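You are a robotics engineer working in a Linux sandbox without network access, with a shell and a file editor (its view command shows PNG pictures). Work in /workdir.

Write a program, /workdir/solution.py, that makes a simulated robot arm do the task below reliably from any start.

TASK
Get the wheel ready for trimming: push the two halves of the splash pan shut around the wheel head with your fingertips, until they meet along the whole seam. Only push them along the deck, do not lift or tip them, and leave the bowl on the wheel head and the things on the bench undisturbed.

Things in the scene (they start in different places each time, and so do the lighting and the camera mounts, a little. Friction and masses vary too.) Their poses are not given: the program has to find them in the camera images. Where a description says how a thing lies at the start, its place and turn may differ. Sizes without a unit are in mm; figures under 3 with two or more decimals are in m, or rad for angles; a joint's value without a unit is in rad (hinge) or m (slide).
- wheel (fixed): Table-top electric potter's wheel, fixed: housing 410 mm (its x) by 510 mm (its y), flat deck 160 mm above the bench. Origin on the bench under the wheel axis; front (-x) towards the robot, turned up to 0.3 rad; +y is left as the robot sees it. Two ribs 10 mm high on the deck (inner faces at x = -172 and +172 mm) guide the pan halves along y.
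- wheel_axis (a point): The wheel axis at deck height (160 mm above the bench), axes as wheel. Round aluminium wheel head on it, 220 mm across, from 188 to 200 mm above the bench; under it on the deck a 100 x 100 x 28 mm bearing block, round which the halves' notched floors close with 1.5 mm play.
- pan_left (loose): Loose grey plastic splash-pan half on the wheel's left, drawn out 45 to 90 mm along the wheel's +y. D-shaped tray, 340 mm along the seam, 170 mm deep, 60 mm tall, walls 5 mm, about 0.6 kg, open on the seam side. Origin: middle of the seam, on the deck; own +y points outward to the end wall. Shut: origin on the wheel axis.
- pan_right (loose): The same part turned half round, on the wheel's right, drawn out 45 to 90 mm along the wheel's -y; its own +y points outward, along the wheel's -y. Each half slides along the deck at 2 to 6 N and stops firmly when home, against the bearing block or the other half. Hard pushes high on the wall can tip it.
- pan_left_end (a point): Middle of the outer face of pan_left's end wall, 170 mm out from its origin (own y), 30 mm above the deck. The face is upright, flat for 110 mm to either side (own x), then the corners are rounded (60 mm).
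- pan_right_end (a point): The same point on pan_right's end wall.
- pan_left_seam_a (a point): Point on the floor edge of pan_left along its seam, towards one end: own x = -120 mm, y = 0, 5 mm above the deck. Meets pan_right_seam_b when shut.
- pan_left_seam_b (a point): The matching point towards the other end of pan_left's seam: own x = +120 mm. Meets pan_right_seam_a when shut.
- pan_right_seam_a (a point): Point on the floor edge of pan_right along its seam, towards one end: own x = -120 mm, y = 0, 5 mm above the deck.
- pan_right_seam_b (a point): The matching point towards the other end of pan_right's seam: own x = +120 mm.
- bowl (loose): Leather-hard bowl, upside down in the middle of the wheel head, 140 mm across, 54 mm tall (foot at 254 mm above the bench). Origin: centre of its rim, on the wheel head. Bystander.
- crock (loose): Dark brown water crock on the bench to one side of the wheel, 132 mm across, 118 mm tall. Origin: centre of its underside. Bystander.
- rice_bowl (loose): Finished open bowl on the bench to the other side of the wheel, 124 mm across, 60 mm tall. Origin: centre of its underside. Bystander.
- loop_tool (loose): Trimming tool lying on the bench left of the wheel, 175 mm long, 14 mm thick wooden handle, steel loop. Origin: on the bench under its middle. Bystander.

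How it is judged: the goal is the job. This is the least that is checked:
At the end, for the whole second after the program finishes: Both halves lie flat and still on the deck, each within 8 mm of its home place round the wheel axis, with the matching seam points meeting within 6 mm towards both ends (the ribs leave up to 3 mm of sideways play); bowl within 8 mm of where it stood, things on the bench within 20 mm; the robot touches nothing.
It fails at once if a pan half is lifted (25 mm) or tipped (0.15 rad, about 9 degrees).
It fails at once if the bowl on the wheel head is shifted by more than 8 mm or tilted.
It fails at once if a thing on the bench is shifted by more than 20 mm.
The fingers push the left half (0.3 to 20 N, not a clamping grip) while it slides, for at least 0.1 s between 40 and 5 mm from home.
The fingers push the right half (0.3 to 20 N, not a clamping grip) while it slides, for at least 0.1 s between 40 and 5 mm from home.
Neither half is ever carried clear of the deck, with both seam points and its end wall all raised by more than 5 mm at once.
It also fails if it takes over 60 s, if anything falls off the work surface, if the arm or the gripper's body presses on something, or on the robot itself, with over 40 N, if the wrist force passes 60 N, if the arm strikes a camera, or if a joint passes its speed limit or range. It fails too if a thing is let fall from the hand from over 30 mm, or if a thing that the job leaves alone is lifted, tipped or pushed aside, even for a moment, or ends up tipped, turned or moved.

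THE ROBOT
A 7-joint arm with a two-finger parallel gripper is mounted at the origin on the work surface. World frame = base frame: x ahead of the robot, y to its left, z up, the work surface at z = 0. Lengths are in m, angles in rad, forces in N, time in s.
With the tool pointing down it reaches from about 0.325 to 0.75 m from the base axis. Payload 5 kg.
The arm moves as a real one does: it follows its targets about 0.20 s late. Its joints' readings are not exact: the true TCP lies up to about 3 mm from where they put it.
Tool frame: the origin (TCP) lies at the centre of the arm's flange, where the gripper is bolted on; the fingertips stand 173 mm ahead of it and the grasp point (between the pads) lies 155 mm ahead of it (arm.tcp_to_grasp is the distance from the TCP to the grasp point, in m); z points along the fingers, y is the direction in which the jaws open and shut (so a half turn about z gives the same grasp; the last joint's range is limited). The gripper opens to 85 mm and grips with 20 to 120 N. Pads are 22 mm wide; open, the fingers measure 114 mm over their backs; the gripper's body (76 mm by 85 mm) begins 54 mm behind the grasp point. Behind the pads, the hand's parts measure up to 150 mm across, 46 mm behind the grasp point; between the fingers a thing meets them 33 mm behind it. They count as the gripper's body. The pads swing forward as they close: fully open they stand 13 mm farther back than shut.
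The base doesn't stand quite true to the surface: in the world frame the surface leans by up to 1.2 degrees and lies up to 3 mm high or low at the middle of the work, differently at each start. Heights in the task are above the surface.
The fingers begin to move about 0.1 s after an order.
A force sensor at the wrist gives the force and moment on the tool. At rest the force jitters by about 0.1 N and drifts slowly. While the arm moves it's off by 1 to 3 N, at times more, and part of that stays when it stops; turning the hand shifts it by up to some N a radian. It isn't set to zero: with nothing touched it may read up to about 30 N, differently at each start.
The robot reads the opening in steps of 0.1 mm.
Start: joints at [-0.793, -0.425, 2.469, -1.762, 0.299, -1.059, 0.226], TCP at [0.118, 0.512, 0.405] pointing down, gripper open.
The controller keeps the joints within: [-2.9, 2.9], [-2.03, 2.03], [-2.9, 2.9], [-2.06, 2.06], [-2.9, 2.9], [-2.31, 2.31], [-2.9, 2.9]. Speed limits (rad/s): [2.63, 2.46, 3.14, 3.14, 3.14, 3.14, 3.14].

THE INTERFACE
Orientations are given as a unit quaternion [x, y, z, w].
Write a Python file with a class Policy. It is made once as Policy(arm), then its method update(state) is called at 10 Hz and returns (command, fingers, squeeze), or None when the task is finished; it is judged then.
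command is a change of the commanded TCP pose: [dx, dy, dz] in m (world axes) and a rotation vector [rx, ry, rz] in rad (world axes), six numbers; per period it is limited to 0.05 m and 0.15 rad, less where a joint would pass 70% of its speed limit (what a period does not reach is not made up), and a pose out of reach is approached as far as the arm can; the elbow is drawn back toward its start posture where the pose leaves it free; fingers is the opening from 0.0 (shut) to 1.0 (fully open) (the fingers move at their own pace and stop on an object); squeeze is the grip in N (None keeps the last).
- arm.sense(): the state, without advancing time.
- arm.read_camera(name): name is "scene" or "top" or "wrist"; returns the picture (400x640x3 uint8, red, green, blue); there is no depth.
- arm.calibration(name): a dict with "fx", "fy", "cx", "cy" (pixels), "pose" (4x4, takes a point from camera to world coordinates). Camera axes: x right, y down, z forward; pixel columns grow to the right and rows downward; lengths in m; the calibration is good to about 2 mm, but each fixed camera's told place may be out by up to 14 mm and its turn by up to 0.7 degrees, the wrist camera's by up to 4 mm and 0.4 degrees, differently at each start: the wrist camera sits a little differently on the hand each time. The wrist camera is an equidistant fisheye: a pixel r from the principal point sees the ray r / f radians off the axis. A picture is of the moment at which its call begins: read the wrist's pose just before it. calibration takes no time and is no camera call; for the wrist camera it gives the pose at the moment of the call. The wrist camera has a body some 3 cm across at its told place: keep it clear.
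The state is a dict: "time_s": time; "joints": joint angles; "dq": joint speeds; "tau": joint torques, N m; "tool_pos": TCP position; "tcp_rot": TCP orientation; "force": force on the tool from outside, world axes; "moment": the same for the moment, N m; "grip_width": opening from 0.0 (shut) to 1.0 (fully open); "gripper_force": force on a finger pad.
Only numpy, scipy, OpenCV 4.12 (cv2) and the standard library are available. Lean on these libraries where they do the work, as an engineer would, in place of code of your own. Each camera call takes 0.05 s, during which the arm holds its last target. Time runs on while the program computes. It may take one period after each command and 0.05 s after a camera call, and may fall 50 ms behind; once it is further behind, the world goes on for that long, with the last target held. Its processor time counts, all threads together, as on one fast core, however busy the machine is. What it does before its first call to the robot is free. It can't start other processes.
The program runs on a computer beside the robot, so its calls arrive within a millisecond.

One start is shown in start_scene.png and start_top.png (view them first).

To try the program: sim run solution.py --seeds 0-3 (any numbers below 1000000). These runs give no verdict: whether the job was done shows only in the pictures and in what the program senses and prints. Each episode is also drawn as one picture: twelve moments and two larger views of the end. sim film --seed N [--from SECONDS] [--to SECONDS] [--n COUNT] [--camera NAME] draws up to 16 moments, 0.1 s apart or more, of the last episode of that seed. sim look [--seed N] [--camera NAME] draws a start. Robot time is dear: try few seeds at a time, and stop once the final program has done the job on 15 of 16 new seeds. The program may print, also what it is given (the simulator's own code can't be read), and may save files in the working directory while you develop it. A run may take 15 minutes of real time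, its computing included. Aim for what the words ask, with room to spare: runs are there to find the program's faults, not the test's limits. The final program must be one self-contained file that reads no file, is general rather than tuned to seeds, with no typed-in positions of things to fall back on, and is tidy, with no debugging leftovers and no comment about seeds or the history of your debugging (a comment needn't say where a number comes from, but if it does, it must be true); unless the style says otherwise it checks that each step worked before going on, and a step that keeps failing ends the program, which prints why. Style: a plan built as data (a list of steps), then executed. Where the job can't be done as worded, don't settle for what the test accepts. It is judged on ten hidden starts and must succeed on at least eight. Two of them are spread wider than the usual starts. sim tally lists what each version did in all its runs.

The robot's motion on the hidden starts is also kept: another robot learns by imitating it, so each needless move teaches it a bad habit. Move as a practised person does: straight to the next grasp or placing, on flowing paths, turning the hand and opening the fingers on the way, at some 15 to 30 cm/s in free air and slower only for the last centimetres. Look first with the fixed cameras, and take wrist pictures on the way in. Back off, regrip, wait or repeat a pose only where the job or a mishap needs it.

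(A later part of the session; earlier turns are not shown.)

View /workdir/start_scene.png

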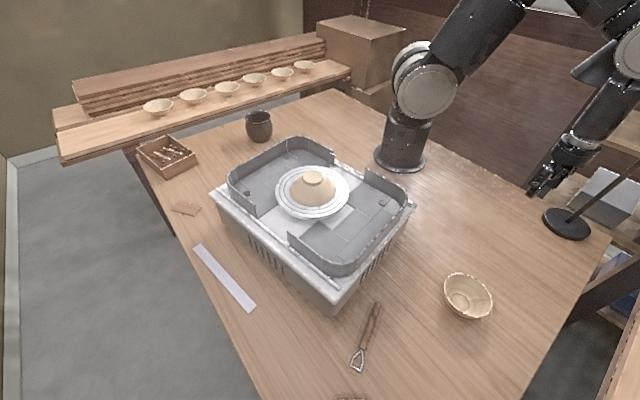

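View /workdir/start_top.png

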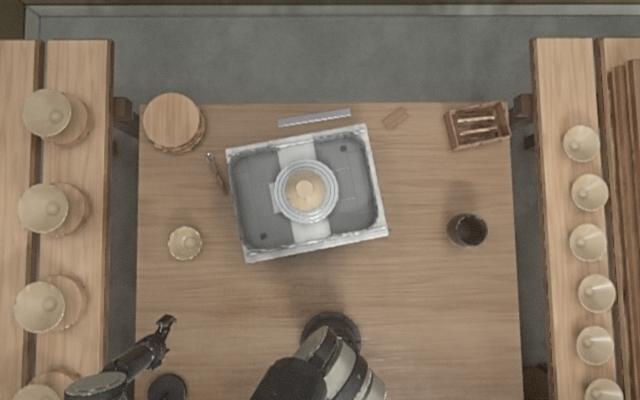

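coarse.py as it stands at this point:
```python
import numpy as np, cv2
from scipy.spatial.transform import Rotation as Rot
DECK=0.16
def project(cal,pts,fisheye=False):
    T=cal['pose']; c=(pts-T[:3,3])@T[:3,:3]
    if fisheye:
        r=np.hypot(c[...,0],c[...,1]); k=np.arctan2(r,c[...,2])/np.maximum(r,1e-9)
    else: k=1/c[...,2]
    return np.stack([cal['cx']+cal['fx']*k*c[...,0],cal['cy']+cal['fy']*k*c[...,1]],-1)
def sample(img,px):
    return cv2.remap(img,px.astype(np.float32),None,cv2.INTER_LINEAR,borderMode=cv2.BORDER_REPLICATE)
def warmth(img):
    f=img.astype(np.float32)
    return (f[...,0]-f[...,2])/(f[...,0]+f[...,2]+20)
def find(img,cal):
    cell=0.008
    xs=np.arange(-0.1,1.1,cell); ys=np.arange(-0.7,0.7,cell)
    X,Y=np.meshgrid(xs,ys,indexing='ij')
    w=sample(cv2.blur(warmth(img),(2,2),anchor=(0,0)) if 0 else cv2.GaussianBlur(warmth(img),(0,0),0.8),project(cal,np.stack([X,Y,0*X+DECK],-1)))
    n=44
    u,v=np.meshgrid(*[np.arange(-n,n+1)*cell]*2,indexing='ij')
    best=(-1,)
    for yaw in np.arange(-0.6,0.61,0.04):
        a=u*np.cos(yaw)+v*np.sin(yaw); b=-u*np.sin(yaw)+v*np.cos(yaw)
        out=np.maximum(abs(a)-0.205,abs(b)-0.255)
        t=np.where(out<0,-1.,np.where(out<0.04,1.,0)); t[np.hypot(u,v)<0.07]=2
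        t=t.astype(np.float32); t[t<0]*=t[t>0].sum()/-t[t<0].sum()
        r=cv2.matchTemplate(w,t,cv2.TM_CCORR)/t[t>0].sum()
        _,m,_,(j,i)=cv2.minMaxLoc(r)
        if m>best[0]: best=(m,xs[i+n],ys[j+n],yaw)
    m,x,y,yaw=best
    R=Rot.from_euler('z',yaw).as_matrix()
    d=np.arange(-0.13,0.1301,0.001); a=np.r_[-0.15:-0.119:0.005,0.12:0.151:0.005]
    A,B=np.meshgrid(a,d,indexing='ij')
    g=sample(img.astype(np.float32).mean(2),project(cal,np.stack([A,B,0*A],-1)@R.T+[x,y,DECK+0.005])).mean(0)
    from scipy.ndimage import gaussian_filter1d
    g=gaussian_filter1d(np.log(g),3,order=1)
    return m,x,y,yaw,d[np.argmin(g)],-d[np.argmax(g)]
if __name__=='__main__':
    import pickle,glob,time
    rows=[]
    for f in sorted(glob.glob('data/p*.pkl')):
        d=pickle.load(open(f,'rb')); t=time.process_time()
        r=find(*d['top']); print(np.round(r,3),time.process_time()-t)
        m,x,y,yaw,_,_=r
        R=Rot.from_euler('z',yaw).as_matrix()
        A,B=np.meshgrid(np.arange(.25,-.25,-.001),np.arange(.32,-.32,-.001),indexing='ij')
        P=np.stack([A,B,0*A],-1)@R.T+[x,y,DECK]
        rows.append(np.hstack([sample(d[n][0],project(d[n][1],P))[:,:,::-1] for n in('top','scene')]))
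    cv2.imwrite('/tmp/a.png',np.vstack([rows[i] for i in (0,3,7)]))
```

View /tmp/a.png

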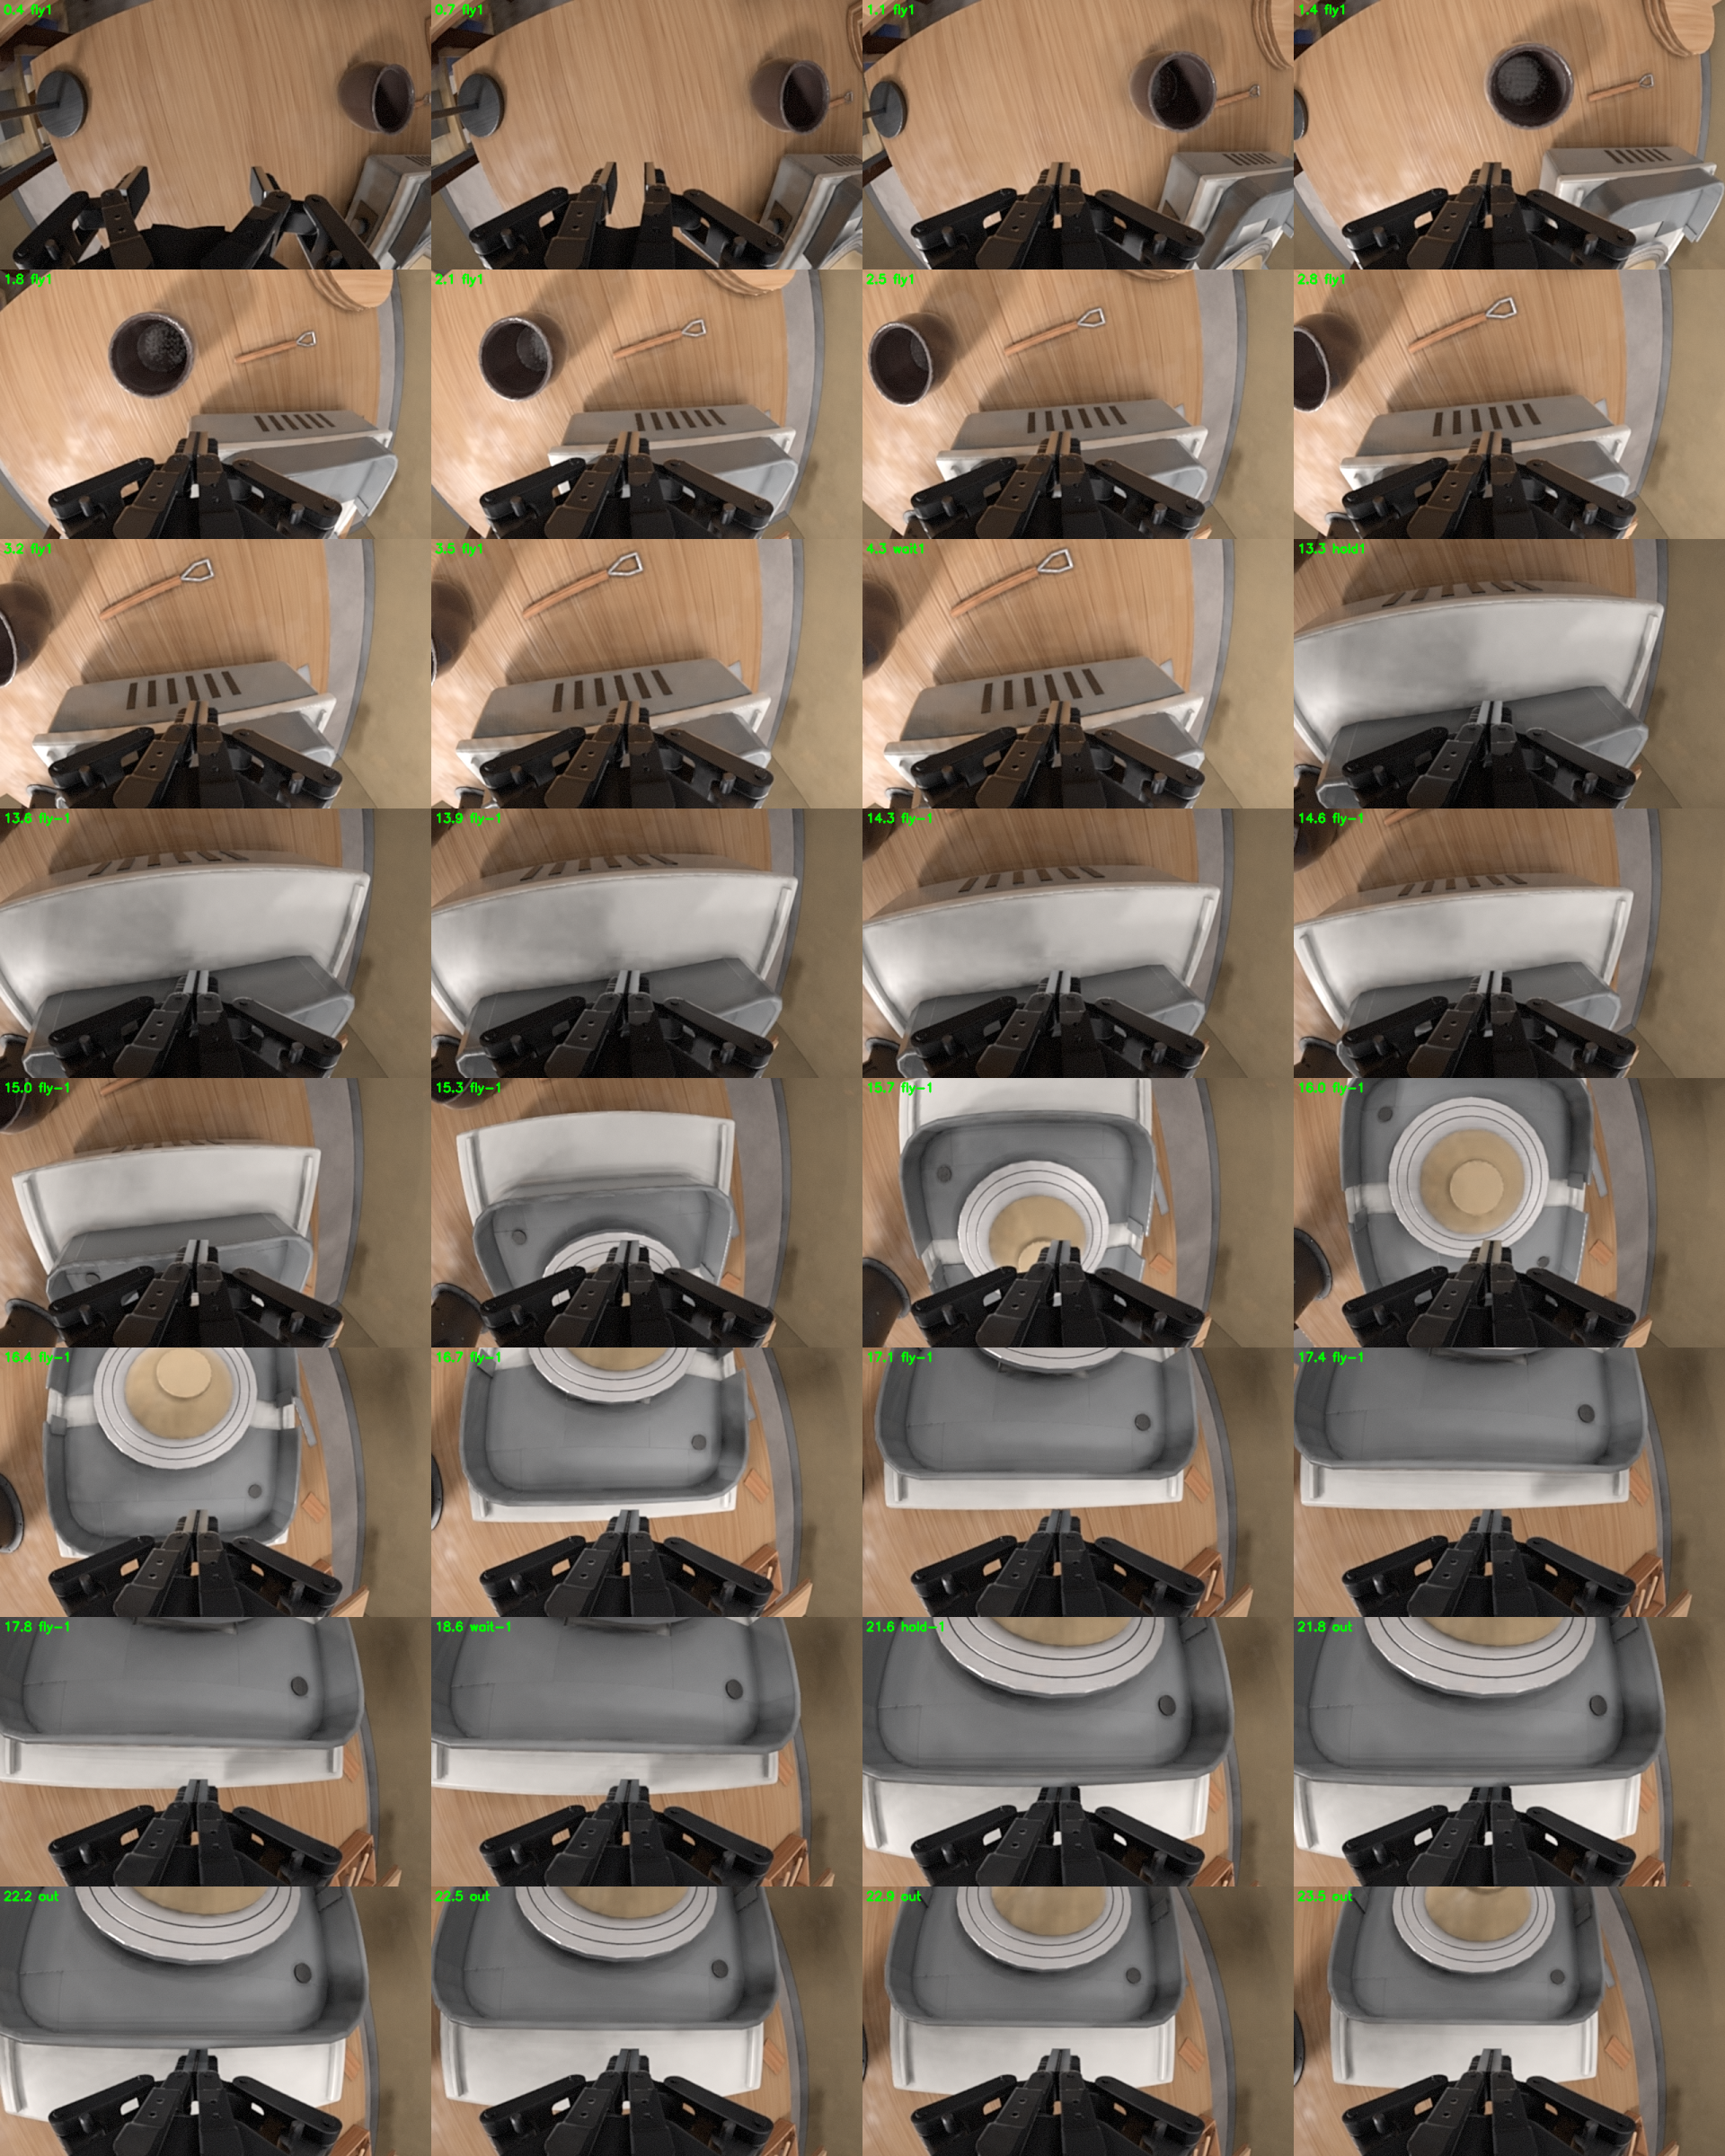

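```bash
cd /workdir; cat > kin.py <<'E'
import pickle,numpy as np
from scipy.spatial.transform import Rotation as Rot
from scipy.optimize import least_squares
log,pics,est=pickle.load(open('logs/l000.pkl','rb'))
Q=np.array([l['joints'] for l in log]); P=np.array([l['tool_pos'] for l in log]); R=Rot.from_quat([l['tcp_rot'] for l in log])
import itertools
def rots(Q,sg):
    out=[];r=Rot.identity(len(Q))
    for i,a in enumerate('zyzyzyz'):
        r=r*Rot.from_euler(a,Q[:,i]*sg[i]); out.append(r)
    return out
best=[]
for sg in itertools.product([1,-1],repeat=7):
    d=rots(Q,sg)[-1].inv()*R
    best.append(((d*d[0].inv()).magnitude().max(),sg,d[0].as_rotvec().round(3)))
best.sort(key=lambda b:b[0]); print(best[:4])
for b in best[:2]:
    rs=rots(Q,b[1])
    A=np.concatenate([np.tile(np.eye(3),(len(Q),1,1))[:,:,2:]]+[rs[i].as_matrix()[:,:,[0,2]] for i in (2,4,6)]+[rs[3].as_matrix()[:,:,[0]],rs[5].as_matrix()[:,:,[0]]],2).reshape(-1,9)
    x=np.linalg.lstsq(A,P.ravel(),rcond=None)[0]; print(x.round(4),abs(A@x-P.ravel()).max())
np.set_printoptions(precision=2,suppress=True,linewidth=200)
for l in log[::6]: print(round(l['time_s'],1),l['joints'],l['tool_pos'])
E
python3 kin.py
```

```text
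[(np.float64(1.2337272340756376e-15), (1, 1, 1, -1, 1, -1, 1), array([ 0.   ,  0.   , -3.141])), (np.float64(0.6478990131584212), (-1, -1, -1, 1, -1, 1, -1), array([ 0.   , -0.   ,  0.451])), (np.float64(0.7536501760753109), (-1, 1, -1, -1, -1, -1, -1), array([-0.   , -0.   ,  0.451])), (np.float64(0.8059291465810081), (1, -1, 1, 1, 1, 1, 1), array([-1.000e-03, -0.000e+00, -3.141e+00]))]
[ 6.917e-01  1.661e-01  4.100e-01 -6.230e-02  5.432e-01  1.770e-01
  8.000e-02  3.606e-01 -3.000e-04] 0.2205698081664336
[-1.2782 -0.0542 -0.6991 -0.959  -0.3003 -0.0414 -2.0709  1.118   0.3697] 0.5455739360012799
0.0 [-0.79 -0.42  2.47 -1.76  0.3  -1.06  0.23] [0.12 0.51 0.4 ]
0.9 [-0.97 -0.45  2.48 -1.69  0.29 -1.13  0.09] [0.2  0.5  0.42]
1.6 [-1.51 -0.69  2.54 -1.28  0.29 -1.35 -0.25] [0.41 0.47 0.43]
2.3 [-1.9  -1.03  2.59 -0.7   0.26 -1.6  -0.38] [0.57 0.44 0.42]
3.0 [-2.02 -1.22  2.61 -0.43  0.2  -1.7  -0.37] [0.63 0.43 0.37]
3.7 [-1.99 -1.24  2.59 -0.52  0.17 -1.64 -0.36] [0.63 0.42 0.35]
4.3 [-1.99 -1.24  2.59 -0.53  0.17 -1.64 -0.36] [0.63 0.42 0.34]
4.9 [-1.96 -1.18  2.58 -0.68  0.16 -1.55 -0.37] [0.62 0.41 0.35]
5.5 [-1.93 -1.11  2.57 -0.85  0.15 -1.46 -0.4 ] [0.62 0.38 0.34]
6.1 [-1.9  -1.05  2.56 -0.99  0.15 -1.38 -0.42] [0.61 0.36 0.34]
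6.7 [-1.88 -1.    2.55 -1.11  0.14 -1.32 -0.43] [0.6  0.34 0.34]
7.3 [-1.88 -0.99  2.55 -1.14  0.13 -1.3  -0.44] [0.6  0.33 0.34]
7.9 [-1.88 -0.98  2.55 -1.15  0.13 -1.29 -0.44] [0.6  0.33 0.34]
8.5 [-1.88 -0.98  2.55 -1.17  0.13 -1.28 -0.44] [0.6  0.32 0.34]
9.1 [-1.87 -0.97  2.54 -1.19  0.13 -1.27 -0.45] [0.6  0.32 0.34]
9.7 [-1.87 -0.96  2.54 -1.2   0.13 -1.26 -0.45] [0.6  0.32 0.34]
10.3 [-1.87 -0.96  2.54 -1.22  0.13 -1.25 -0.45] [0.6  0.31 0.34]
10.9 [-1.87 -0.95  2.54 -1.23  0.13 -1.25 -0.45] [0.59 0.31 0.34]
11.5 [-1.86 -0.94  2.54 -1.25  0.12 -1.24 -0.45] [0.59 0.31 0.34]
12.1 [-1.86 -0.94  2.54 -1.26  0.12 -1.23 -0.46] [0.59 0.3  0.34]
12.7 [-1.86 -0.93  2.54 -1.27  0.12 -1.22 -0.46] [0.59 0.3  0.34]
13.3 [-1.86 -0.93  2.53 -1.28  0.12 -1.22 -0.46] [0.59 0.3  0.34]
14.1 [-1.86 -0.93  2.54 -1.25  0.13 -1.23 -0.46] [0.59 0.31 0.35]
14.8 [-1.86 -0.83  2.52 -1.23  0.13 -1.25 -0.49] [0.59 0.31 0.4 ]
15.5 [-1.77 -0.48  2.4  -1.54  0.06 -1.15 -0.59] [0.56 0.19 0.48]
16.2 [-1.71  0.26  2.39 -2.   -0.36 -1.16 -0.51] [ 0.5  -0.02  0.49]
16.9 [-2.42 -0.01  2.57 -2.05  0.09 -0.78 -1.21] [ 0.45 -0.18  0.43]
17.6 [-2.72 -0.27  2.66 -2.01  0.53 -0.65 -1.74] [ 0.44 -0.21  0.36]
18.2 [-2.79 -0.31  2.73 -1.99  0.62 -0.63 -1.82] [ 0.45 -0.21  0.35]
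18.9 [-2.79 -0.31  2.73 -1.99  0.63 -0.62 -1.82] [ 0.45 -0.21  0.35]
19.5 [-2.71 -0.3   2.71 -2.02  0.61 -0.6  -1.76] [ 0.45 -0.18  0.35]
20.1 [-2.64 -0.28  2.7  -2.05  0.59 -0.57 -1.69] [ 0.46 -0.16  0.35]
20.7 [-2.58 -0.27  2.69 -2.06  0.57 -0.55 -1.63] [ 0.46 -0.14  0.35]
21.3 [-2.58 -0.27  2.7  -2.06  0.57 -0.54 -1.62] [ 0.47 -0.14  0.35]
22.0 [-2.58 -0.27  2.7  -2.06  0.57 -0.55 -1.63] [ 0.47 -0.14  0.35]
22.7 [-2.51 -0.15  2.6  -2.03  0.43 -0.67 -1.52] [ 0.46 -0.16  0.39]
23.3 [-2.45 -0.03  2.57 -1.99  0.26 -0.8  -1.35] [ 0.46 -0.16  0.44]
```

```bash
cd /workdir; cat >> kin.py <<'E'
np.set_printoptions(precision=4)
rs=rots(Q,best[0][1])
for cols in ([2],[0,2]):
    A=np.concatenate([np.tile(np.eye(3),(len(Q),1,1))[:,:,2:]]+[rs[i].as_matrix()[:,:,cols] for i in (1,3,5)]+[rs[i].as_matrix()[:,:,[1]] for i in (0,2,4)]+[rs[i].as_matrix()[:,:,[0]] for i in (0,2,4)],2).reshape(len(Q)*3,-1)
    x=np.linalg.lstsq(A,P.ravel(),rcond=None)[0]; print(x.round(4),abs(A@x-P.ravel()).max())
E
python3 kin.py | tail -3
```

```text
23.3 [-2.45 -0.03  2.57 -1.99  0.26 -0.8  -1.35] [ 0.46 -0.16  0.44]
[ 0.3626  0.4212  0.3402  0.1995  0.1105 -0.0957 -0.0692 -0.      0.      0.    ] 1.7208456881689926e-15
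[ 0.3627 -0.      0.4212  0.      0.3402  0.      0.1995  0.1105 -0.0957 -0.0692  0.      0.     -0.    ] 9.992007221626409e-16
```

```bash
cd /workdir; python3 -c "
import pickle,cv2,numpy as np
log,pics,est=pickle.load(open('logs/l000.pkl','rb'))
w=[p[1][:,:,::-1] for p in pics if p[0]=='wrist']
cv2.imwrite('/tmp/a.png',cv2.resize(np.vstack([np.hstack([w[5],w[11]]),np.hstack([w[19],w[23]])]),None,fx=1.5,fy=1.5,interpolation=cv2.INTER_CUBIC))
"
```

View /tmp/a.png

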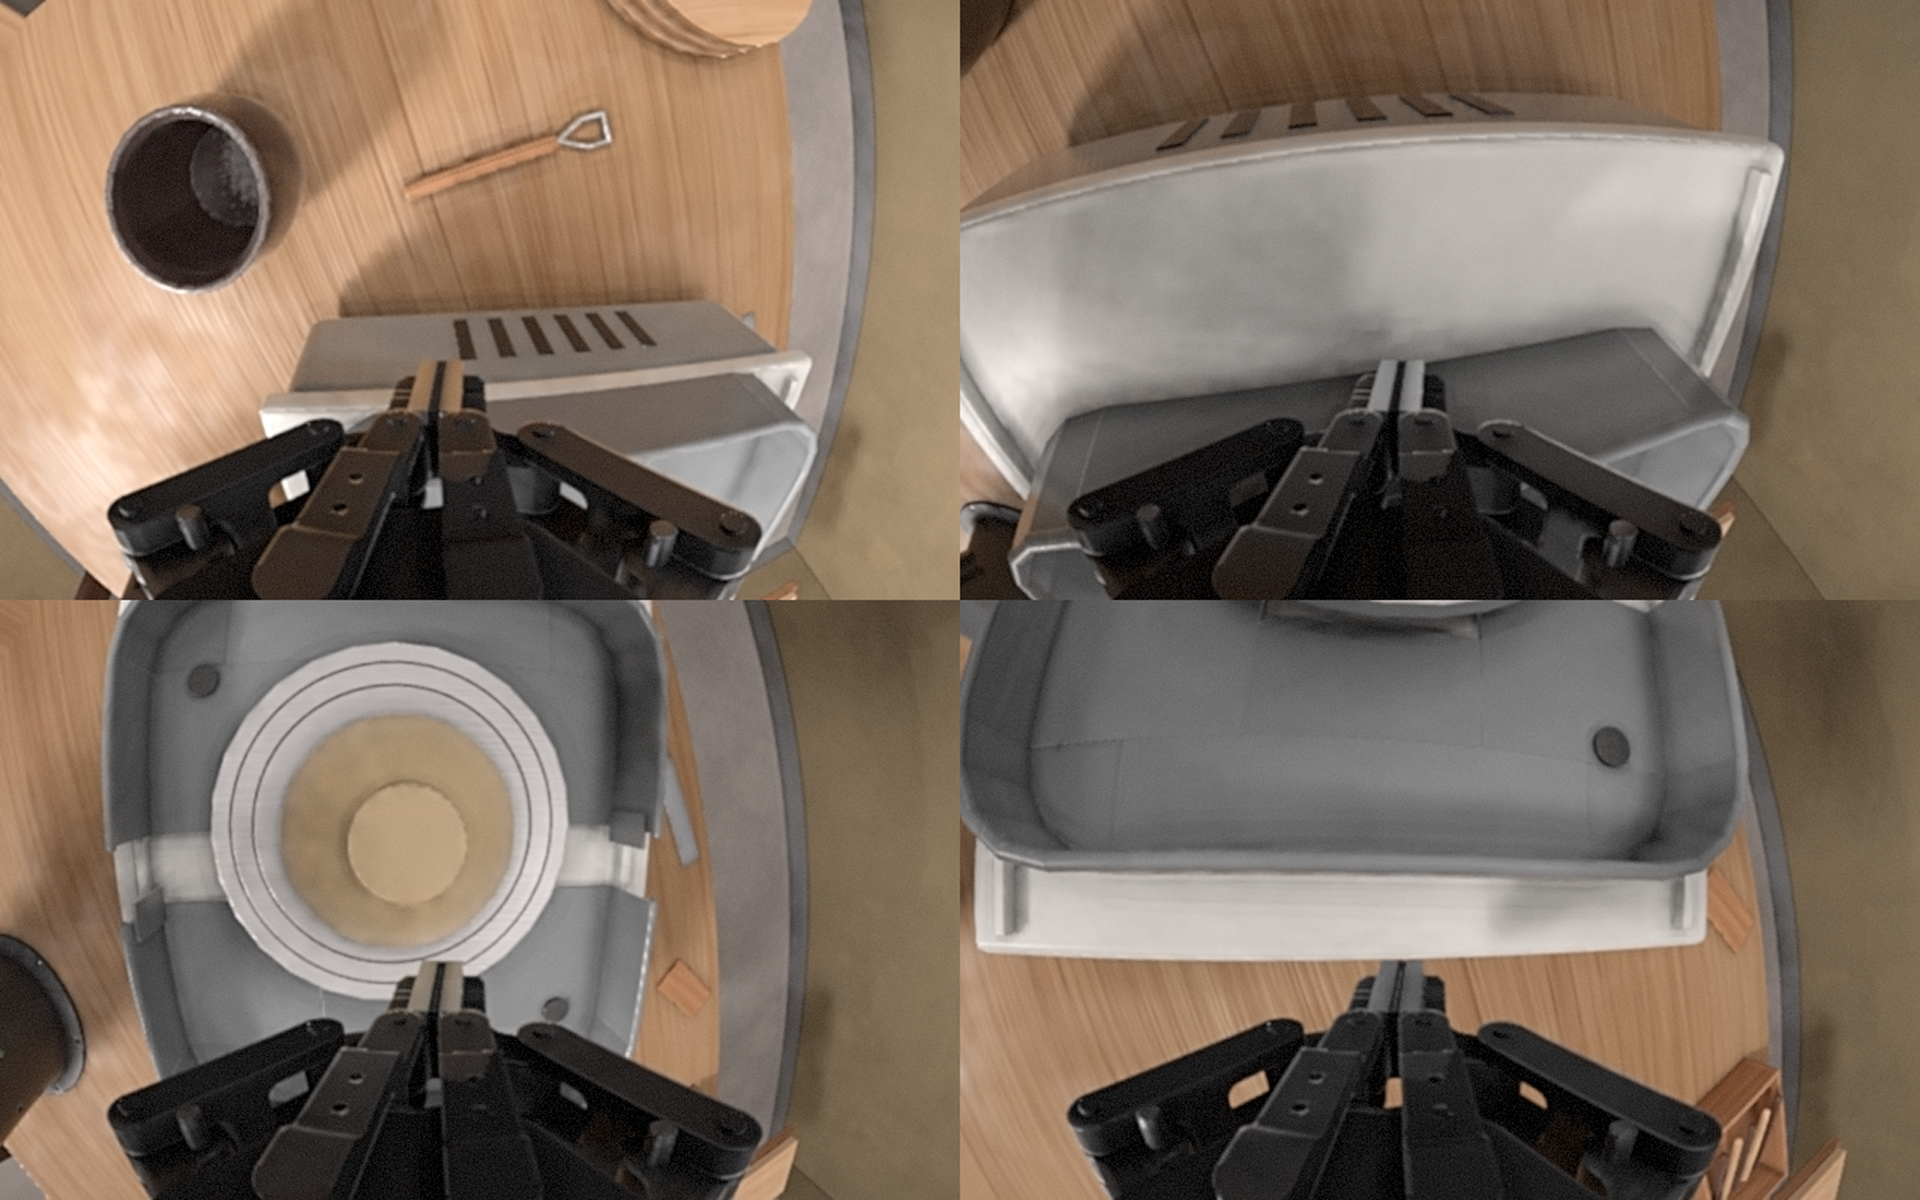

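```bash
cd /workdir; cat > solution.py <<'E'
"""Push the two halves of a potter's-wheel splash pan shut with the fingertips.

The wheel and the halves are found by fitting their edges to the fixed cameras'
pictures; wrist pictures taken on the move refine the fit. The shut fingertips
push each half low on the middle of its end wall until it is felt to stop.

Wheel frame: origin on the wheel axis at deck height, x away from the robot,
y to the left. A half's `side` is the sign of y on which it lies, and its
`offset` is how far it is drawn out from home. Units: m, rad, N, s.
"""
from collections import namedtuple

import cv2
import numpy as np
from scipy.interpolate import BSpline
from scipy.linalg import block_diag
from scipy.ndimage import gaussian_filter1d
from scipy.spatial.transform import Rotation, Slerp

LEFT, RIGHT = 1, -1
NAME = {LEFT: "left", RIGHT: "right"}

# The wheel and the pan.
DECK_HEIGHT = 0.160
DECK_X, DECK_Y, DECK_LIP = 0.205, 0.255, 0.010      # half sizes; thickness of its rim
HEAD_RADIUS, HEAD_BOTTOM, HEAD_TOP = 0.110, 0.028, 0.040
BOWL_RADIUS, BOWL_TOP = 0.070, 0.094
PAN_SIZE, PAN_CORNER, PAN_WALL, PAN_FLOOR = 0.170, 0.060, 0.060, 0.005
NOTCH, BLOCK_PLAY = 0.0515, 0.0015

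# The hand.
TIP = np.array([0.0, 0.0, 0.173])   # shut fingertips in the tool frame
TIP_LEAD = 0.0095                   # from the middle of the tips to the edge that pushes
WRIST_TO_TIP = 0.37
WRIST_REACH = 0.69                  # farthest comfortable wrist distance from the base axis
TILT = 0.28                         # hand tilts off the wall so that only the tips touch
MAX_LEAN = 0.45                     # hand leans along the wall to shorten a long reach
HAND_DOWN = Rotation.from_matrix([[0, 1, 0], [1, 0, 0], [0, 0, -1]])
HAND_IN_PICTURE = np.array([[255, 225], [330, 225], [345, 265], [390, 265], [530, 330], [530, 400],
                            [55, 400], [55, 325], [195, 265], [240, 265]], np.int32)

# The motion.
PERIOD, LAG_PERIODS = 0.1, 2
TRAVEL_SPEED, ACCELERATION = 0.27, 0.6
PUSH_SPEED, CREEP_SPEED, BRAKE_RATE = 0.06, 0.004, 2.8
PUSH_HEIGHT = 0.024
RUN_UP = 0.014                      # gap between tips and wall at which a push begins
STOP_FORCE = 4.5                    # rise over the sliding force that marks the stop
BLOCKED_FORCE = 14.0
HOME_TOLERANCE, SEAM_TOLERANCE = 0.005, 0.004
ATTEMPTS = 3


class StepFailed(Exception):
    """A step did not do what it was meant to; the message says how."""


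# ---------------------------------------------------------------- pictures

def pose_matrix(six):
    """4x4 pose from a translation and a rotation vector."""
    pose = np.eye(4)
    pose[:3, :3] = cv2.Rodrigues(np.array(six[3:], float))[0]
    pose[:3, 3] = six[:3]
    return pose


def transform(pose, points):
    return points @ pose[:3, :3].T + pose[:3, 3]


def project(calibration, camera_pose, points, fisheye=False):
    """Pixels of points given in the same frame as the camera's pose."""
    ray = (points - camera_pose[:3, 3]) @ camera_pose[:3, :3]
    if fisheye:
        off_axis = np.maximum(np.hypot(ray[..., 0], ray[..., 1]), 1e-9)
        scale = np.arctan2(off_axis, ray[..., 2]) / off_axis
    else:
        scale = 1.0 / ray[..., 2]
    focal = [calibration["fx"], calibration["fy"]]
    return ray[..., :2] * scale[..., None] * focal + [calibration["cx"], calibration["cy"]]


def sample(picture, pixels):
    return cv2.remap(picture, pixels.astype(np.float32), None, cv2.INTER_LINEAR,
                     borderMode=cv2.BORDER_REPLICATE)


def plane_view(picture, calibration, plane_pose, xs, ys):
    """The picture resampled on a grid in the xy plane of a pose."""
    x, y = np.meshgrid(xs, ys, indexing="ij")
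    points = transform(plane_pose, np.stack([x, y, np.zeros_like(x)], -1))
    return sample(picture, project(calibration, calibration["pose"], points))


def find_wheel(picture, calibration):
    """Rough (x, y, yaw) of the wheel: a grey oblong on wood, with clay at its centre."""
    red, _, blue = cv2.split(cv2.GaussianBlur(picture, (0, 0), 1.0).astype(np.float32))
    cell, half = 0.01, 35
    xs, ys = np.arange(-0.05, 1.2, cell), np.arange(-0.75, 0.75, cell)
    warmth = plane_view((red - blue) / (red + blue + 20), calibration,
                        pose_matrix([0, 0, DECK_HEIGHT, 0, 0, 0]), xs, ys)
    u, v = np.mgrid[-half:half + 1, -half:half + 1] * cell
    matches = []
    for yaw in np.arange(-0.6, 0.61, 0.05):
        c, s = np.cos(yaw), np.sin(yaw)
        outside = np.maximum(abs(c * u + s * v) - DECK_X, abs(c * v - s * u) - DECK_Y)
        warm = (outside > 0) * (outside < 0.04) + 2.0 * (np.hypot(u, v) < BOWL_RADIUS)
        grey = (outside <= 0) * (warm == 0)
        template = (warm / warm.sum() - grey / grey.sum()).astype(np.float32)
        _, score, _, (j, i) = cv2.minMaxLoc(cv2.matchTemplate(warmth, template, cv2.TM_CCORR))
        matches.append((score, xs[i + half], ys[j + half], yaw))
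    score, x, y, yaw = max(matches)
    if score < 0.04:
        raise StepFailed("the wheel is not in the top picture")
    return x, y, yaw


def find_offsets(picture, calibration, x, y, yaw):
    """Rough offsets of the halves, from the strip of bright deck between them."""
    along = np.arange(0.120, 0.151, 0.005)
    across = np.arange(-0.13, 0.1301, 0.001)
    strip = plane_view(picture, calibration, pose_matrix([x, y, DECK_HEIGHT, 0, 0, yaw]),
                       np.r_[-along, along], across)
    slope = gaussian_filter1d(np.log(strip.mean((0, 2)) + 1), 3, order=1)
    return {LEFT: across[np.argmin(np.where(across > 0, slope, 0))],
            RIGHT: -across[np.argmax(np.where(across < 0, slope, 0))]}


# ---------------------------------------------------------------- edge model

# Colour mixes (red, green, blue) that rise from a part to what is seen beyond its edge.
BRIGHTER, DARKER = (0.33, 0.34, 0.33), (-0.33, -0.34, -0.33)
OFF_DECK, OFF_WALL = (0.3, 0.0, -1.2), (1.4, 0.0, -0.5)

# Points on upright faces, in their part's frame (part 0 is the wheel, else a half's side).
# A face shows its foot to a camera in front of it and its top to one behind it.
Edges = namedtuple("Edges", "part xy normal top foot colour")


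def build_edges():
    rows = []

    def line(part, start, end, normal, top, foot, colour, spacing):
        count = round(np.linalg.norm(np.subtract(end, start)) / spacing) + 1
        rows.extend((part, xy, normal, top, foot, colour) for xy in np.linspace(start, end, count))

    flat = PAN_SIZE - PAN_CORNER - 0.005
    for s in (1, -1):
        line(0, (s * DECK_X, -0.24), (s * DECK_X, 0.24), (s, 0), 0, -DECK_LIP, OFF_DECK, 0.015)
        line(0, (-0.19, s * DECK_Y), (0.19, s * DECK_Y), (0, s), 0, -DECK_LIP, OFF_DECK, 0.012)
    for angle in np.linspace(0, 2 * np.pi, 48, endpoint=False):
        out = np.array([np.cos(angle), np.sin(angle)])
        rows.append((0, HEAD_RADIUS * out, out, HEAD_TOP, HEAD_BOTTOM, DARKER))
    for side in (LEFT, RIGHT):
        line(side, (-flat, PAN_SIZE), (flat, PAN_SIZE), (0, 1), PAN_WALL, 0, OFF_WALL, 0.008)
        line(side, (-0.04, NOTCH), (0.04, NOTCH), (0, -1), PAN_FLOOR, 0, BRIGHTER, 0.01)
        for s in (1, -1):
            line(side, (s * 0.06, 0), (s * 0.15, 0), (0, -1), PAN_FLOOR, 0, BRIGHTER, 0.005)
            line(side, (s * PAN_SIZE, 0.01), (s * PAN_SIZE, flat), (s, 0), PAN_WALL, np.nan,
                 OFF_WALL, 0.015)
    return Edges(*(np.array(column, float) for column in zip(*rows)))


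class Tracker:
    """Kalman estimate of the wheel's pose, the halves' poses and the cameras' errors."""

    WHEEL = slice(0, 6)                                     # translation, rotation vector
    HALF = {LEFT: slice(6, 9), RIGHT: slice(9, 12)}         # sideways shift, offset, turn
    CAMERA = {"top": slice(12, 18), "scene": slice(18, 24), "wrist": slice(24, 30)}
    HALF_SPREAD = np.array([0.0012, 0.006, 0.012])
    REACH = 24                                              # longest edge search, pixels
    EDGES = build_edges()

    def __init__(self, x, y, yaw, offsets):
        self.state = np.r_[x, y, DECK_HEIGHT, 0, 0, yaw, 0, offsets[LEFT], 0,
                           0, offsets[RIGHT], 0, np.zeros(18)]
        fixed = np.diag([0.007] * 3 + [0.005] * 3) ** 2
        self.cov = block_diag(np.diag([0.02, 0.02, 0.003, 0.01, 0.01, 0.025]) ** 2,
                              np.diag(self.HALF_SPREAD) ** 2, np.diag(self.HALF_SPREAD) ** 2,
                              fixed, fixed, np.diag([0.0025] * 3 + [0.004] * 3) ** 2)
        self.hand_mask = cv2.fillPoly(np.zeros((400, 640), np.uint8), [HAND_IN_PICTURE], 1)
        self.random = np.random.default_rng(0)

    def wheel_pose(self):
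        return pose_matrix(self.state[self.WHEEL])

    def offset(self, side):
        return self.state[self.HALF[side]][1]

    def offset_spread(self, side):
        return np.sqrt(np.diag(self.cov)[self.HALF[side]][1])

    def seam_gap(self):
        """The wider of the gaps towards the two ends of the seam."""
        skew = self.state[self.HALF[LEFT]][2] - self.state[self.HALF[RIGHT]][2]
        return self.offset(LEFT) + self.offset(RIGHT) + 0.12 * abs(skew)

    def half_moved(self, side, offset):
        """Forget the pose of a half, except that it lies at about this offset."""
        half = self.HALF[side]
        self.state[half] = 0, offset, 0
        self.cov[half, :] = self.cov[:, half] = 0
        self.cov[half, half] = np.diag(self.HALF_SPREAD) ** 2

    def _half_pose(self, state, side):
        shift, offset, turn = state[self.HALF[side]]
        return pose_matrix([shift, side * offset, 0, 0, 0, turn + (np.pi if side == RIGHT else 0)])

    def _in_wheel_frame(self, state, part, points):
        points = points.copy()
        for side in (LEFT, RIGHT):
            points[part == side] = transform(self._half_pose(state, side), points[part == side])
        return points

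    def _camera_pose(self, state, camera, calibration):
        """The camera's pose in the wheel frame."""
        return (np.linalg.inv(pose_matrix(state[self.WHEEL])) @ calibration["pose"]
                @ pose_matrix(state[self.CAMERA[camera]]))

    def _hidden(self, points, eye):
        """Whether the wheel head, the bowl or a half stands between points and the eye."""
        heights = np.array([0, 0.015, HEAD_BOTTOM, HEAD_TOP, PAN_WALL, 0.075, BOWL_TOP])
        radii = np.array([0, 0, HEAD_RADIUS, HEAD_RADIUS, 0.06, 0.05, 0.035])
        above = heights > points[:, 2:] + 1e-4
        share = np.maximum(heights - points[:, 2:], 0) / (eye[2] - points[:, 2:])
        ray = points[:, None] + share[..., None] * (eye - points)[:, None]
        radius = np.hypot(ray[..., 0], ray[..., 1])
        own_rim = abs(points[:, 2:] - HEAD_BOTTOM) < 1e-4
        hidden = (above & ~own_rim & (radii > 0) & (radius < radii + 0.004)).any(1)
        for side in (LEFT, RIGHT):
            own = transform(np.linalg.inv(self._half_pose(self.state, side)), ray[:, :5])
            corner = np.maximum(abs(own[..., :2]) - (PAN_SIZE - PAN_CORNER), 0)
            beyond_wall = np.linalg.norm(corner, axis=-1) - PAN_CORNER
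            beside = own[..., 1] > -0.004
            inside = beside & (beyond_wall < -0.001)
            outside = beside & (beyond_wall > -0.008)
            hidden |= inside.any(1) & outside.any(1) & above[:, 4]
        return hidden

    def _visible_edges(self, camera, calibration):
        """Part, point, image normal and colour mix of each edge point that is in view."""
        edges = self.EDGES
        pose = self._camera_pose(self.state, camera, calibration)
        eye = pose[:3, 3]
        normal = np.c_[edges.normal, np.zeros(len(edges.part))]
        outward = normal * np.where(edges.part == RIGHT, -1, 1)[:, None]
        base = self._in_wheel_frame(self.state, edges.part, np.c_[edges.xy, edges.top])
        facing = ((eye - base) * outward).sum(1) > 0
        height = np.where(facing, edges.foot, edges.top)
        own = np.c_[edges.xy, np.nan_to_num(height)]
        points = self._in_wheel_frame(self.state, edges.part, own)

        pixel, ahead, beyond = project(
            calibration, pose, points + 0.001 * np.stack(
                [0 * outward, np.cross([0, 0, 1], outward), outward]), camera == "wrist")
        across = (ahead - pixel)[:, ::-1] * [1, -1]
        across *= np.sign((across * (beyond - pixel)).sum(1))[:, None]
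        across /= np.linalg.norm(across, axis=1)[:, None] + 1e-12

        seen = ~np.isnan(height) & ~self._hidden(points, eye)
        seen &= ((pixel > 6) & (pixel < [634, 394])).all(1)
        if camera == "wrist":
            seen &= sample(self.hand_mask, pixel[None])[0] == 0
        if self.seam_gap() < 0.012:     # too little deck shows for the seam's edges to be told apart
            seen &= (edges.part == 0) | (edges.normal[:, 1] >= 0)
        return edges.part[seen], own[seen], across[seen], edges.colour[seen]

    def update(self, camera, picture, calibration):
        """Fit the model to a picture; return the number of edge points matched on each part."""
        if camera == "wrist":           # the joints' reading errors change as the arm moves
            mount = self.CAMERA[camera]
            self.cov[mount, mount] += np.diag([0.0007] * 3 + [0.0012] * 3) ** 2
        part, own, across, colour = self._visible_edges(camera, calibration)
        if len(part) < 20:
            return {0: 0, LEFT: 0, RIGHT: 0}

        def pixels(state):
            return project(calibration, self._camera_pose(state, camera, calibration),
                           self._in_wheel_frame(state, part, own), camera == "wrist")

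        expected = pixels(self.state)
        jacobian = np.zeros((len(part), len(self.state)))
        for k in np.r_[0:12, self.CAMERA[camera]]:
            nudged = self.state + 1e-5 * (np.arange(len(self.state)) == k)
            jacobian[:, k] = ((pixels(nudged) - expected) * across).sum(1) / 1e-5

        steps = np.arange(-self.REACH, self.REACH + 0.1, 0.5)
        profile = sample(cv2.GaussianBlur(picture.astype(np.float32), (0, 0), 0.7),
                         expected[:, None] + steps[:, None] * across[:, None])
        slope = 2 * gaussian_filter1d((profile * colour[:, None]).sum(2), 1.0, order=1)
        change = self._best_guess(jacobian, slope)

        # Pull the guess on to the nearest strong edges, narrowing the search as it settles.
        information = np.linalg.inv(self.cov)
        noise = 2.0 if camera == "wrist" else 1.2
        rows = np.arange(len(part))
        for window in (4.0, 3.0, 2.0, 1.5, 1.5):
            shift = jacobian @ change
            nearness = np.exp(-0.5 * ((steps - shift[:, None]) / window) ** 2)
            is_peak = (slope >= np.roll(slope, 1, 1)) & (slope > np.roll(slope, -1, 1))
            best = np.clip(np.argmax(slope * is_peak * nearness, 1), 1, len(steps) - 2)
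            before, peak, after = (slope[rows, best + k] for k in (-1, 0, 1))
            found = steps[best] + 0.25 * np.clip(
                (after - before) / np.maximum(2 * peak - before - after, 1e-6), -1, 1)
            trust = np.clip(peak / 6 - 0.3, 0, 1) / (1 + ((found - shift) / (0.6 * window)) ** 2) ** 2
            weighted = jacobian.T * trust / noise ** 2
            cov = np.linalg.inv(information + weighted @ jacobian)
            change = cov @ weighted @ found
        matched = trust > 0.25
        if matched.mean() < 0.3:
            return {0: 0, LEFT: 0, RIGHT: 0}
        self.state, self.cov = self.state + change, cov
        return {p: int(matched[part == p].sum()) for p in (0, LEFT, RIGHT)}

    def _best_guess(self, jacobian, slope):
        """The likely change of state that lays most of the model on edges (random search)."""
        root = np.linalg.cholesky(self.cov)
        _, _, directions = np.linalg.svd(jacobian @ root, full_matrices=False)
        basis = root @ directions[:10].T
        effect = jacobian @ basis
        strength = np.clip(slope, 0, 15) / 15
        rows = np.arange(len(slope))[:, None]
        best = np.zeros((basis.shape[1], 1))
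        for spread, blur in ((1.2, 5.0), (0.5, 3.0), (0.25, 2.0)):
            support = gaussian_filter1d(strength, blur) * blur
            tries = np.c_[best, best + spread * self.random.standard_normal((len(best), 500))]
            column = np.clip(np.rint(2 * (effect @ tries + self.REACH)), 0, slope.shape[1] - 1)
            score = support[rows, column.astype(int)].sum(0) - 2 * (tries ** 2).sum(0)
            best = tries[:, [np.argmax(score)]]
        return basis @ best[:, 0]


# ---------------------------------------------------------------- paths

def timed_path(control_points, start_speed, end_speed):
    """Points one period apart on a B-spline, and the share of its length done at each."""
    degree = min(3, len(control_points) - 1)
    knots = np.r_[[0] * degree, np.linspace(0, 1, len(control_points) - degree + 1), [1] * degree]
    curve = BSpline(knots, np.array(control_points), degree)
    u = np.linspace(0, 1, 300)
    points, first, second = curve(u), curve(u, 1), curve(u, 2)
    length = np.r_[0, np.cumsum(np.linalg.norm(np.diff(points, axis=0), axis=1))]
    curvature = (np.linalg.norm(np.cross(first, second), axis=1)
                 / (np.linalg.norm(first, axis=1) ** 3 + 1e-12))
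    limit = np.minimum(TRAVEL_SPEED, np.sqrt(ACCELERATION / (curvature + 1e-6)))
    limit[[0, -1]] = start_speed, end_speed
    speed = np.sqrt((limit ** 2 + 2 * ACCELERATION * abs(length[:, None] - length)).min(1))
    time = np.r_[0, np.cumsum(2 * np.diff(length) / (speed[1:] + speed[:-1]))]
    ticks = np.linspace(0, time[-1], int(np.ceil(time[-1] / PERIOD)) + 1)[1:]
    return curve(np.interp(ticks, time, u)), np.interp(ticks, time, length) / length[-1]


def smoothstep(x):
    x = np.clip(x, 0, 1)
    return x * x * (3 - 2 * x)


def hand_rotation(wheel_pose, side, entry):
    """The hand's orientation for pushing a half, starting at `entry` in the wheel frame."""
    wheel = Rotation.from_matrix(wheel_pose[:3, :3])
    for lean in np.arange(0, MAX_LEAN + 0.001, 0.025):
        rotation = wheel * Rotation.from_euler("xy", [-side * TILT, -lean]) * HAND_DOWN
        wrist = transform(wheel_pose, entry) - rotation.apply([0, 0, WRIST_TO_TIP])
        if np.hypot(*wrist[:2]) < WRIST_REACH:
            break
    return rotation


# ---------------------------------------------------------------- the job

Step = namedtuple("Step", "action side")


def closing_plan(sides):
    """Steps that push the given halves home, clear the pan and inspect it."""
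    pushes = [Step(action, side) for side in sides for action in ("reach", "push")]
    return pushes + [Step("withdraw", sides[-1]), Step("inspect", None)]


class Policy:
    def __init__(self, arm):
        self.arm = arm
        self.plan = [Step("look", None)] + closing_plan([LEFT, RIGHT])
        self.tracker = None
        self.state = None
        self.tip = self.rotation = None     # commanded pose of the fingertips
        self.recent_tips = []               # commanded places that the arm has yet to reach
        self.touching = None                # the side whose wall the tips are on
        self.open_sides = [LEFT, RIGHT]
        self.commands = self.execute()

    def update(self, state):
        self.state = state
        return next(self.commands, None)

    def execute(self):
        """Carry out the plan; after a failed step, plan afresh for the halves still open."""
        self.tip, self.rotation = self.sensed_tip(), Rotation.from_quat(self.state["tcp_rot"])
        failures = 0
        while self.plan:
            step = self.plan.pop(0)
            try:
                yield from getattr(self, step.action)(step.side)
            except StepFailed as failure:
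                failures += 1
                print(f"{step.action} failed: {failure}")
                if failures == ATTEMPTS:
                    print("giving up")
                    if self.touching:
                        yield from self.withdraw(self.touching)
                    return
                self.plan = (self.plan_after(step))
        print(f"pan shut: seam gap {1000 * max(self.tracker.seam_gap(), 0):.1f} mm")

    def plan_after(self, failed):
        if failed.action in ("look", "withdraw"):
            return [failed] + self.plan
        return closing_plan(self.open_sides)

    # ---- sensing and commanding

    def sensed_tip(self, state=None):
        state = state or self.state
        return state["tool_pos"] + Rotation.from_quat(state["tcp_rot"]).apply(TIP)

    def in_wheel_frame(self, point):
        return transform(np.linalg.inv(self.tracker.wheel_pose()), point)

    def observe(self, camera):
        calibration = self.arm.calibration(camera)
        return self.tracker.update(camera, self.arm.read_camera(camera), calibration)

    def command(self, tip, rotation):
        """The order that takes the shut fingertips to a pose."""
        shift = tip - rotation.apply(TIP) - (self.tip - self.rotation.apply(TIP))
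        turn = (rotation * self.rotation.inv()).as_rotvec()
        self.tip, self.rotation = tip, rotation
        self.recent_tips = self.recent_tips[-LAG_PERIODS:] + [tip]
        return np.r_[shift, turn], 0.0, 20.0

    def travel(self, route, rotation, end_speed, pictures=(), goal=None):
        """Follow a route in the wheel frame, turning the hand and taking wrist pictures.

        `pictures` are shares of the way. `goal` gives the route's end by the latest
        estimate, and the path bends towards it.
        """
        pose = self.tracker.wheel_pose()
        points, shares = timed_path([self.tip] + [transform(pose, np.array(p)) for p in route],
                                    PUSH_SPEED if self.touching else 0.0, end_speed)
        turn = Slerp([0, 1], Rotation.concatenate([self.rotation, rotation]))
        pictures, bend, free_force = list(pictures), np.zeros(3), None
        for point, share in zip(points, shares):
            if share * len(points) > 0 and np.linalg.norm(self.sensed_tip() - points[0]) > 0.02:
                self.touching = None
                if free_force is None:
                    free_force = self.state["force"]
                if np.linalg.norm(self.state["force"] - free_force) > BLOCKED_FORCE:
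                    yield self.command(self.recent_tips[0], self.rotation)
                    raise StepFailed("the hand met something on its way")
            if pictures and share >= pictures[0]:
                pictures.pop(0)
                self.observe("wrist")
            if goal:
                bend += 0.4 * (transform(self.tracker.wheel_pose(), goal()) - points[-1] - bend)
            yield self.command(point + bend, turn(smoothstep(share / 0.92)))

    # ---- steps

    def look(self, _):
        """Find the wheel and the halves with the fixed cameras."""
        picture, calibration = self.arm.read_camera("top"), self.arm.calibration("top")
        try:
            wheel = find_wheel(picture, calibration)
            self.tracker = Tracker(*wheel, find_offsets(picture, calibration, *wheel))
            if min(self.tracker.update("top", picture, calibration).values()) < 8:
                raise StepFailed("the wheel and the halves do not match the top picture")
        except StepFailed:
            yield self.command(self.tip, self.rotation)
            raise
        self.observe("scene")

    def reach(self, side):
        """Bring the tips to a half's end wall, arriving along the push at pushing speed."""
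        def entry():
            out = PAN_SIZE + self.tracker.offset(side) + TIP_LEAD + RUN_UP
            return np.array([0, side * out, PUSH_HEIGHT])

        x, y, z = self.in_wheel_frame(self.tip)
        out = abs(entry()[1])
        if side * y < 0 or abs(x) < PAN_SIZE and side * y < out - 0.04:     # over the bowl
            route = [(x, y + np.sign(y) * 0.025, z + 0.005), (0, y + np.sign(y) * 0.02, 0.115),
                     (0, 0.4 * y, 0.150), (0, side * 0.4 * out, 0.150),
                     (0, side * (out + 0.02), 0.125), (0, side * (out + 0.03), PUSH_HEIGHT + 0.004)]
            pictures = (0.55, 0.8)
        elif abs(x) < PAN_SIZE:                                             # another try
            route = [(x, side * max(side * y + 0.02, out + 0.01), z),
                     (0, side * (out + 0.02), PUSH_HEIGHT)]
            pictures = (0.5,)
        else:                                                               # round the corner
            route = [(0.55 * x, side * max(0.5 * (side * y + out), out + 0.03), z + 0.01),
                     (-0.03, side * (out + 0.04), 0.05), (0, side * (out + 0.025), PUSH_HEIGHT)]
            pictures = (0.62, 0.85)
        rotation = hand_rotation(self.tracker.wheel_pose(), side, entry())
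        yield from self.travel(route + [entry()], rotation, PUSH_SPEED, pictures, entry)
        miss = np.linalg.norm(self.sensed_tip() - self.recent_tips[0])
        if miss > 0.03:
            raise StepFailed(f"the tips are {1000 * miss:.0f} mm off their path to the {NAME[side]} half")

    def push(self, side):
        """Slide a half along the deck, braking as it nears home, until it is felt to stop."""
        pose = self.tracker.wheel_pose()
        outward = side * pose[:3, 1]
        home = transform(pose, np.array([0, side * (PAN_SIZE + TIP_LEAD), PUSH_HEIGHT]))
        start_offset, margin = self.tracker.offset(side), 0.006
        free_force, sliding = self.state["force"] @ outward, []
        measured, speed = False, PUSH_SPEED
        self.touching = side
        while True:
            tip, force = self.sensed_tip(), self.state["force"] @ outward
            offset = (tip - home) @ outward
            level = np.median(sliding) if sliding else free_force
            if force - free_force > BLOCKED_FORCE or (
                    offset < HOME_TOLERANCE and force - level > STOP_FORCE):
                break
            if offset < -0.015:
                raise StepFailed(f"no stop was felt on the {NAME[side]} half")
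            if HOME_TOLERANCE < offset < start_offset - 0.004:
                sliding.append(force)
            if not measured and 0.01 < offset < min(0.032, start_offset - 0.008):
                # With the tips on the wall, the half's offset is exactly the way left to go.
                measured = True
                self.tracker.half_moved(side, offset)
                if self.observe("wrist")[side] >= 6:
                    home = home + (offset - self.tracker.offset(side)) * outward
                    margin = 0.001 + self.tracker.offset_spread(side)
            to_go = (self.tip - home) @ outward - margin
            speed = min(speed, max(CREEP_SPEED, CREEP_SPEED + BRAKE_RATE * to_go))
            astray = (home - tip) - ((home - tip) @ outward) * outward
            yield self.command(self.tip - speed * PERIOD * outward + 0.1 * astray, self.rotation)

        self.tracker.half_moved(side, offset)
        yield self.command(self.tip + ((tip - self.tip) @ outward + 0.003) * outward, self.rotation)
        if offset > HOME_TOLERANCE:
            raise StepFailed(f"the {NAME[side]} half stopped {1000 * offset:.0f} mm short of home")
        self.open_sides = [s for s in self.open_sides if s != side]

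    def withdraw(self, side):
        """Take the tips off the wall and up to where the wrist camera sees the seam."""
        x, y, z = self.in_wheel_frame(self.tip)
        route = [(x, y + side * 0.02, z + 0.004), (x, y + side * 0.02, 0.08), (x, y + side * 0.01, 0.13)]
        yield from self.travel(route, self.rotation, 0.0)
        self.touching = None

    def inspect(self, _):
        """Check in fresh pictures that both halves are home and meet at both ends."""
        for _ in range(LAG_PERIODS):
            yield self.command(self.tip, self.rotation)
        for side in (LEFT, RIGHT):
            self.tracker.half_moved(side, self.tracker.offset(side))
        for camera in ("wrist", "scene", "top"):
            self.observe(camera)
        self.open_sides = [s for s in (LEFT, RIGHT) if self.tracker.offset(s) > HOME_TOLERANCE]
        if self.open_sides or self.tracker.seam_gap() > SEAM_TOLERANCE:
            self.open_sides = self.open_sides or [max((LEFT, RIGHT), key=self.tracker.offset)]
            raise StepFailed(f"the seam is {1000 * self.tracker.seam_gap():.1f} mm open")
E
cat > vis.py <<'E'
import pickle,glob,time,sys,numpy as np,cv2
import solution as S
np.set_printoptions(precision=1,suppress=True,linewidth=200)
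def draw(T,cam,img,cal,k=2):
    part,own,ac,_=T._visible_edges(cam,cal)
    px=S.project(cal,T._camera_pose(T.state,cam,cal),T._in_wheel_frame(T.state,part,own),cam=='wrist')
    im=cv2.resize(img[:,:,::-1],None,fx=k,fy=k,interpolation=cv2.INTER_CUBIC)
    for p,q in zip((px+.5)*k-.5,part): cv2.circle(im,tuple(np.round(p*16).astype(int)),20,[(0,0,255),(0,255,0),(255,0,0)][int(q)],-1,cv2.LINE_AA,4)
    return im
def init(pic,cal):
    w=S.find_wheel(pic,cal); return S.Tracker(*w,S.find_offsets(pic,cal,*w))
def up(T,cam,pic,cal,tag=''):
    t=time.process_time(); n=len(T._visible_edges(cam,cal)[0]); r=T.update(cam,pic,cal)
    print(f'{tag:12s}{cam:6s}',n,list(r.values()),T.state[:12]*1e3,'sd',np.sqrt(np.diag(T.cov))[[0,1,2,7,10]]*1e3,T.state[T.CAMERA[cam]]*1e3,f'{time.process_time()-t:.3f}')
if __name__=='__main__':
    ims=[]
    for f in sorted(glob.glob('data/p*.pkl')):
        d=pickle.load(open(f,'rb')); T=init(*d['top']); print(T.state[:12]*1e3)
        for c in('top','scene'): up(T,c,*d[c])
        ims.append(np.hstack([draw(T,'top',*d['top'],3)[300:860,630:1270],draw(T,'scene',*d['scene'],3)[370:930,580:1320]]))
    cv2.imwrite('/tmp/a.png',np.vstack([ims[i] for i in (0,3,7)]))
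    log,pics,est=pickle.load(open('logs/l000.pkl','rb')); T=init(*pics[0][1:3]); ims=[]
    for i,(n,p,c,t,tag) in enumerate(pics):
        if n=='wrist' and t<1.7: continue
        if tag=='hold1': T.half_moved(1,0.003)
        if tag=='hold-1': T.half_moved(-1,0.003);T.half_moved(1,0.00)
        up(T,n,p,c,f'{t:.1f}{tag}')
        if i-2 in (5,11,19,23): ims.append(draw(T,n,p,c,1.5))
    cv2.imwrite('/tmp/b.png',np.vstack([np.hstack(ims[:2]),np.hstack(ims[2:])]))
E
OMP_NUM_THREADS=1 OPENBLAS_NUM_THREADS=1 python3 vis.py
```

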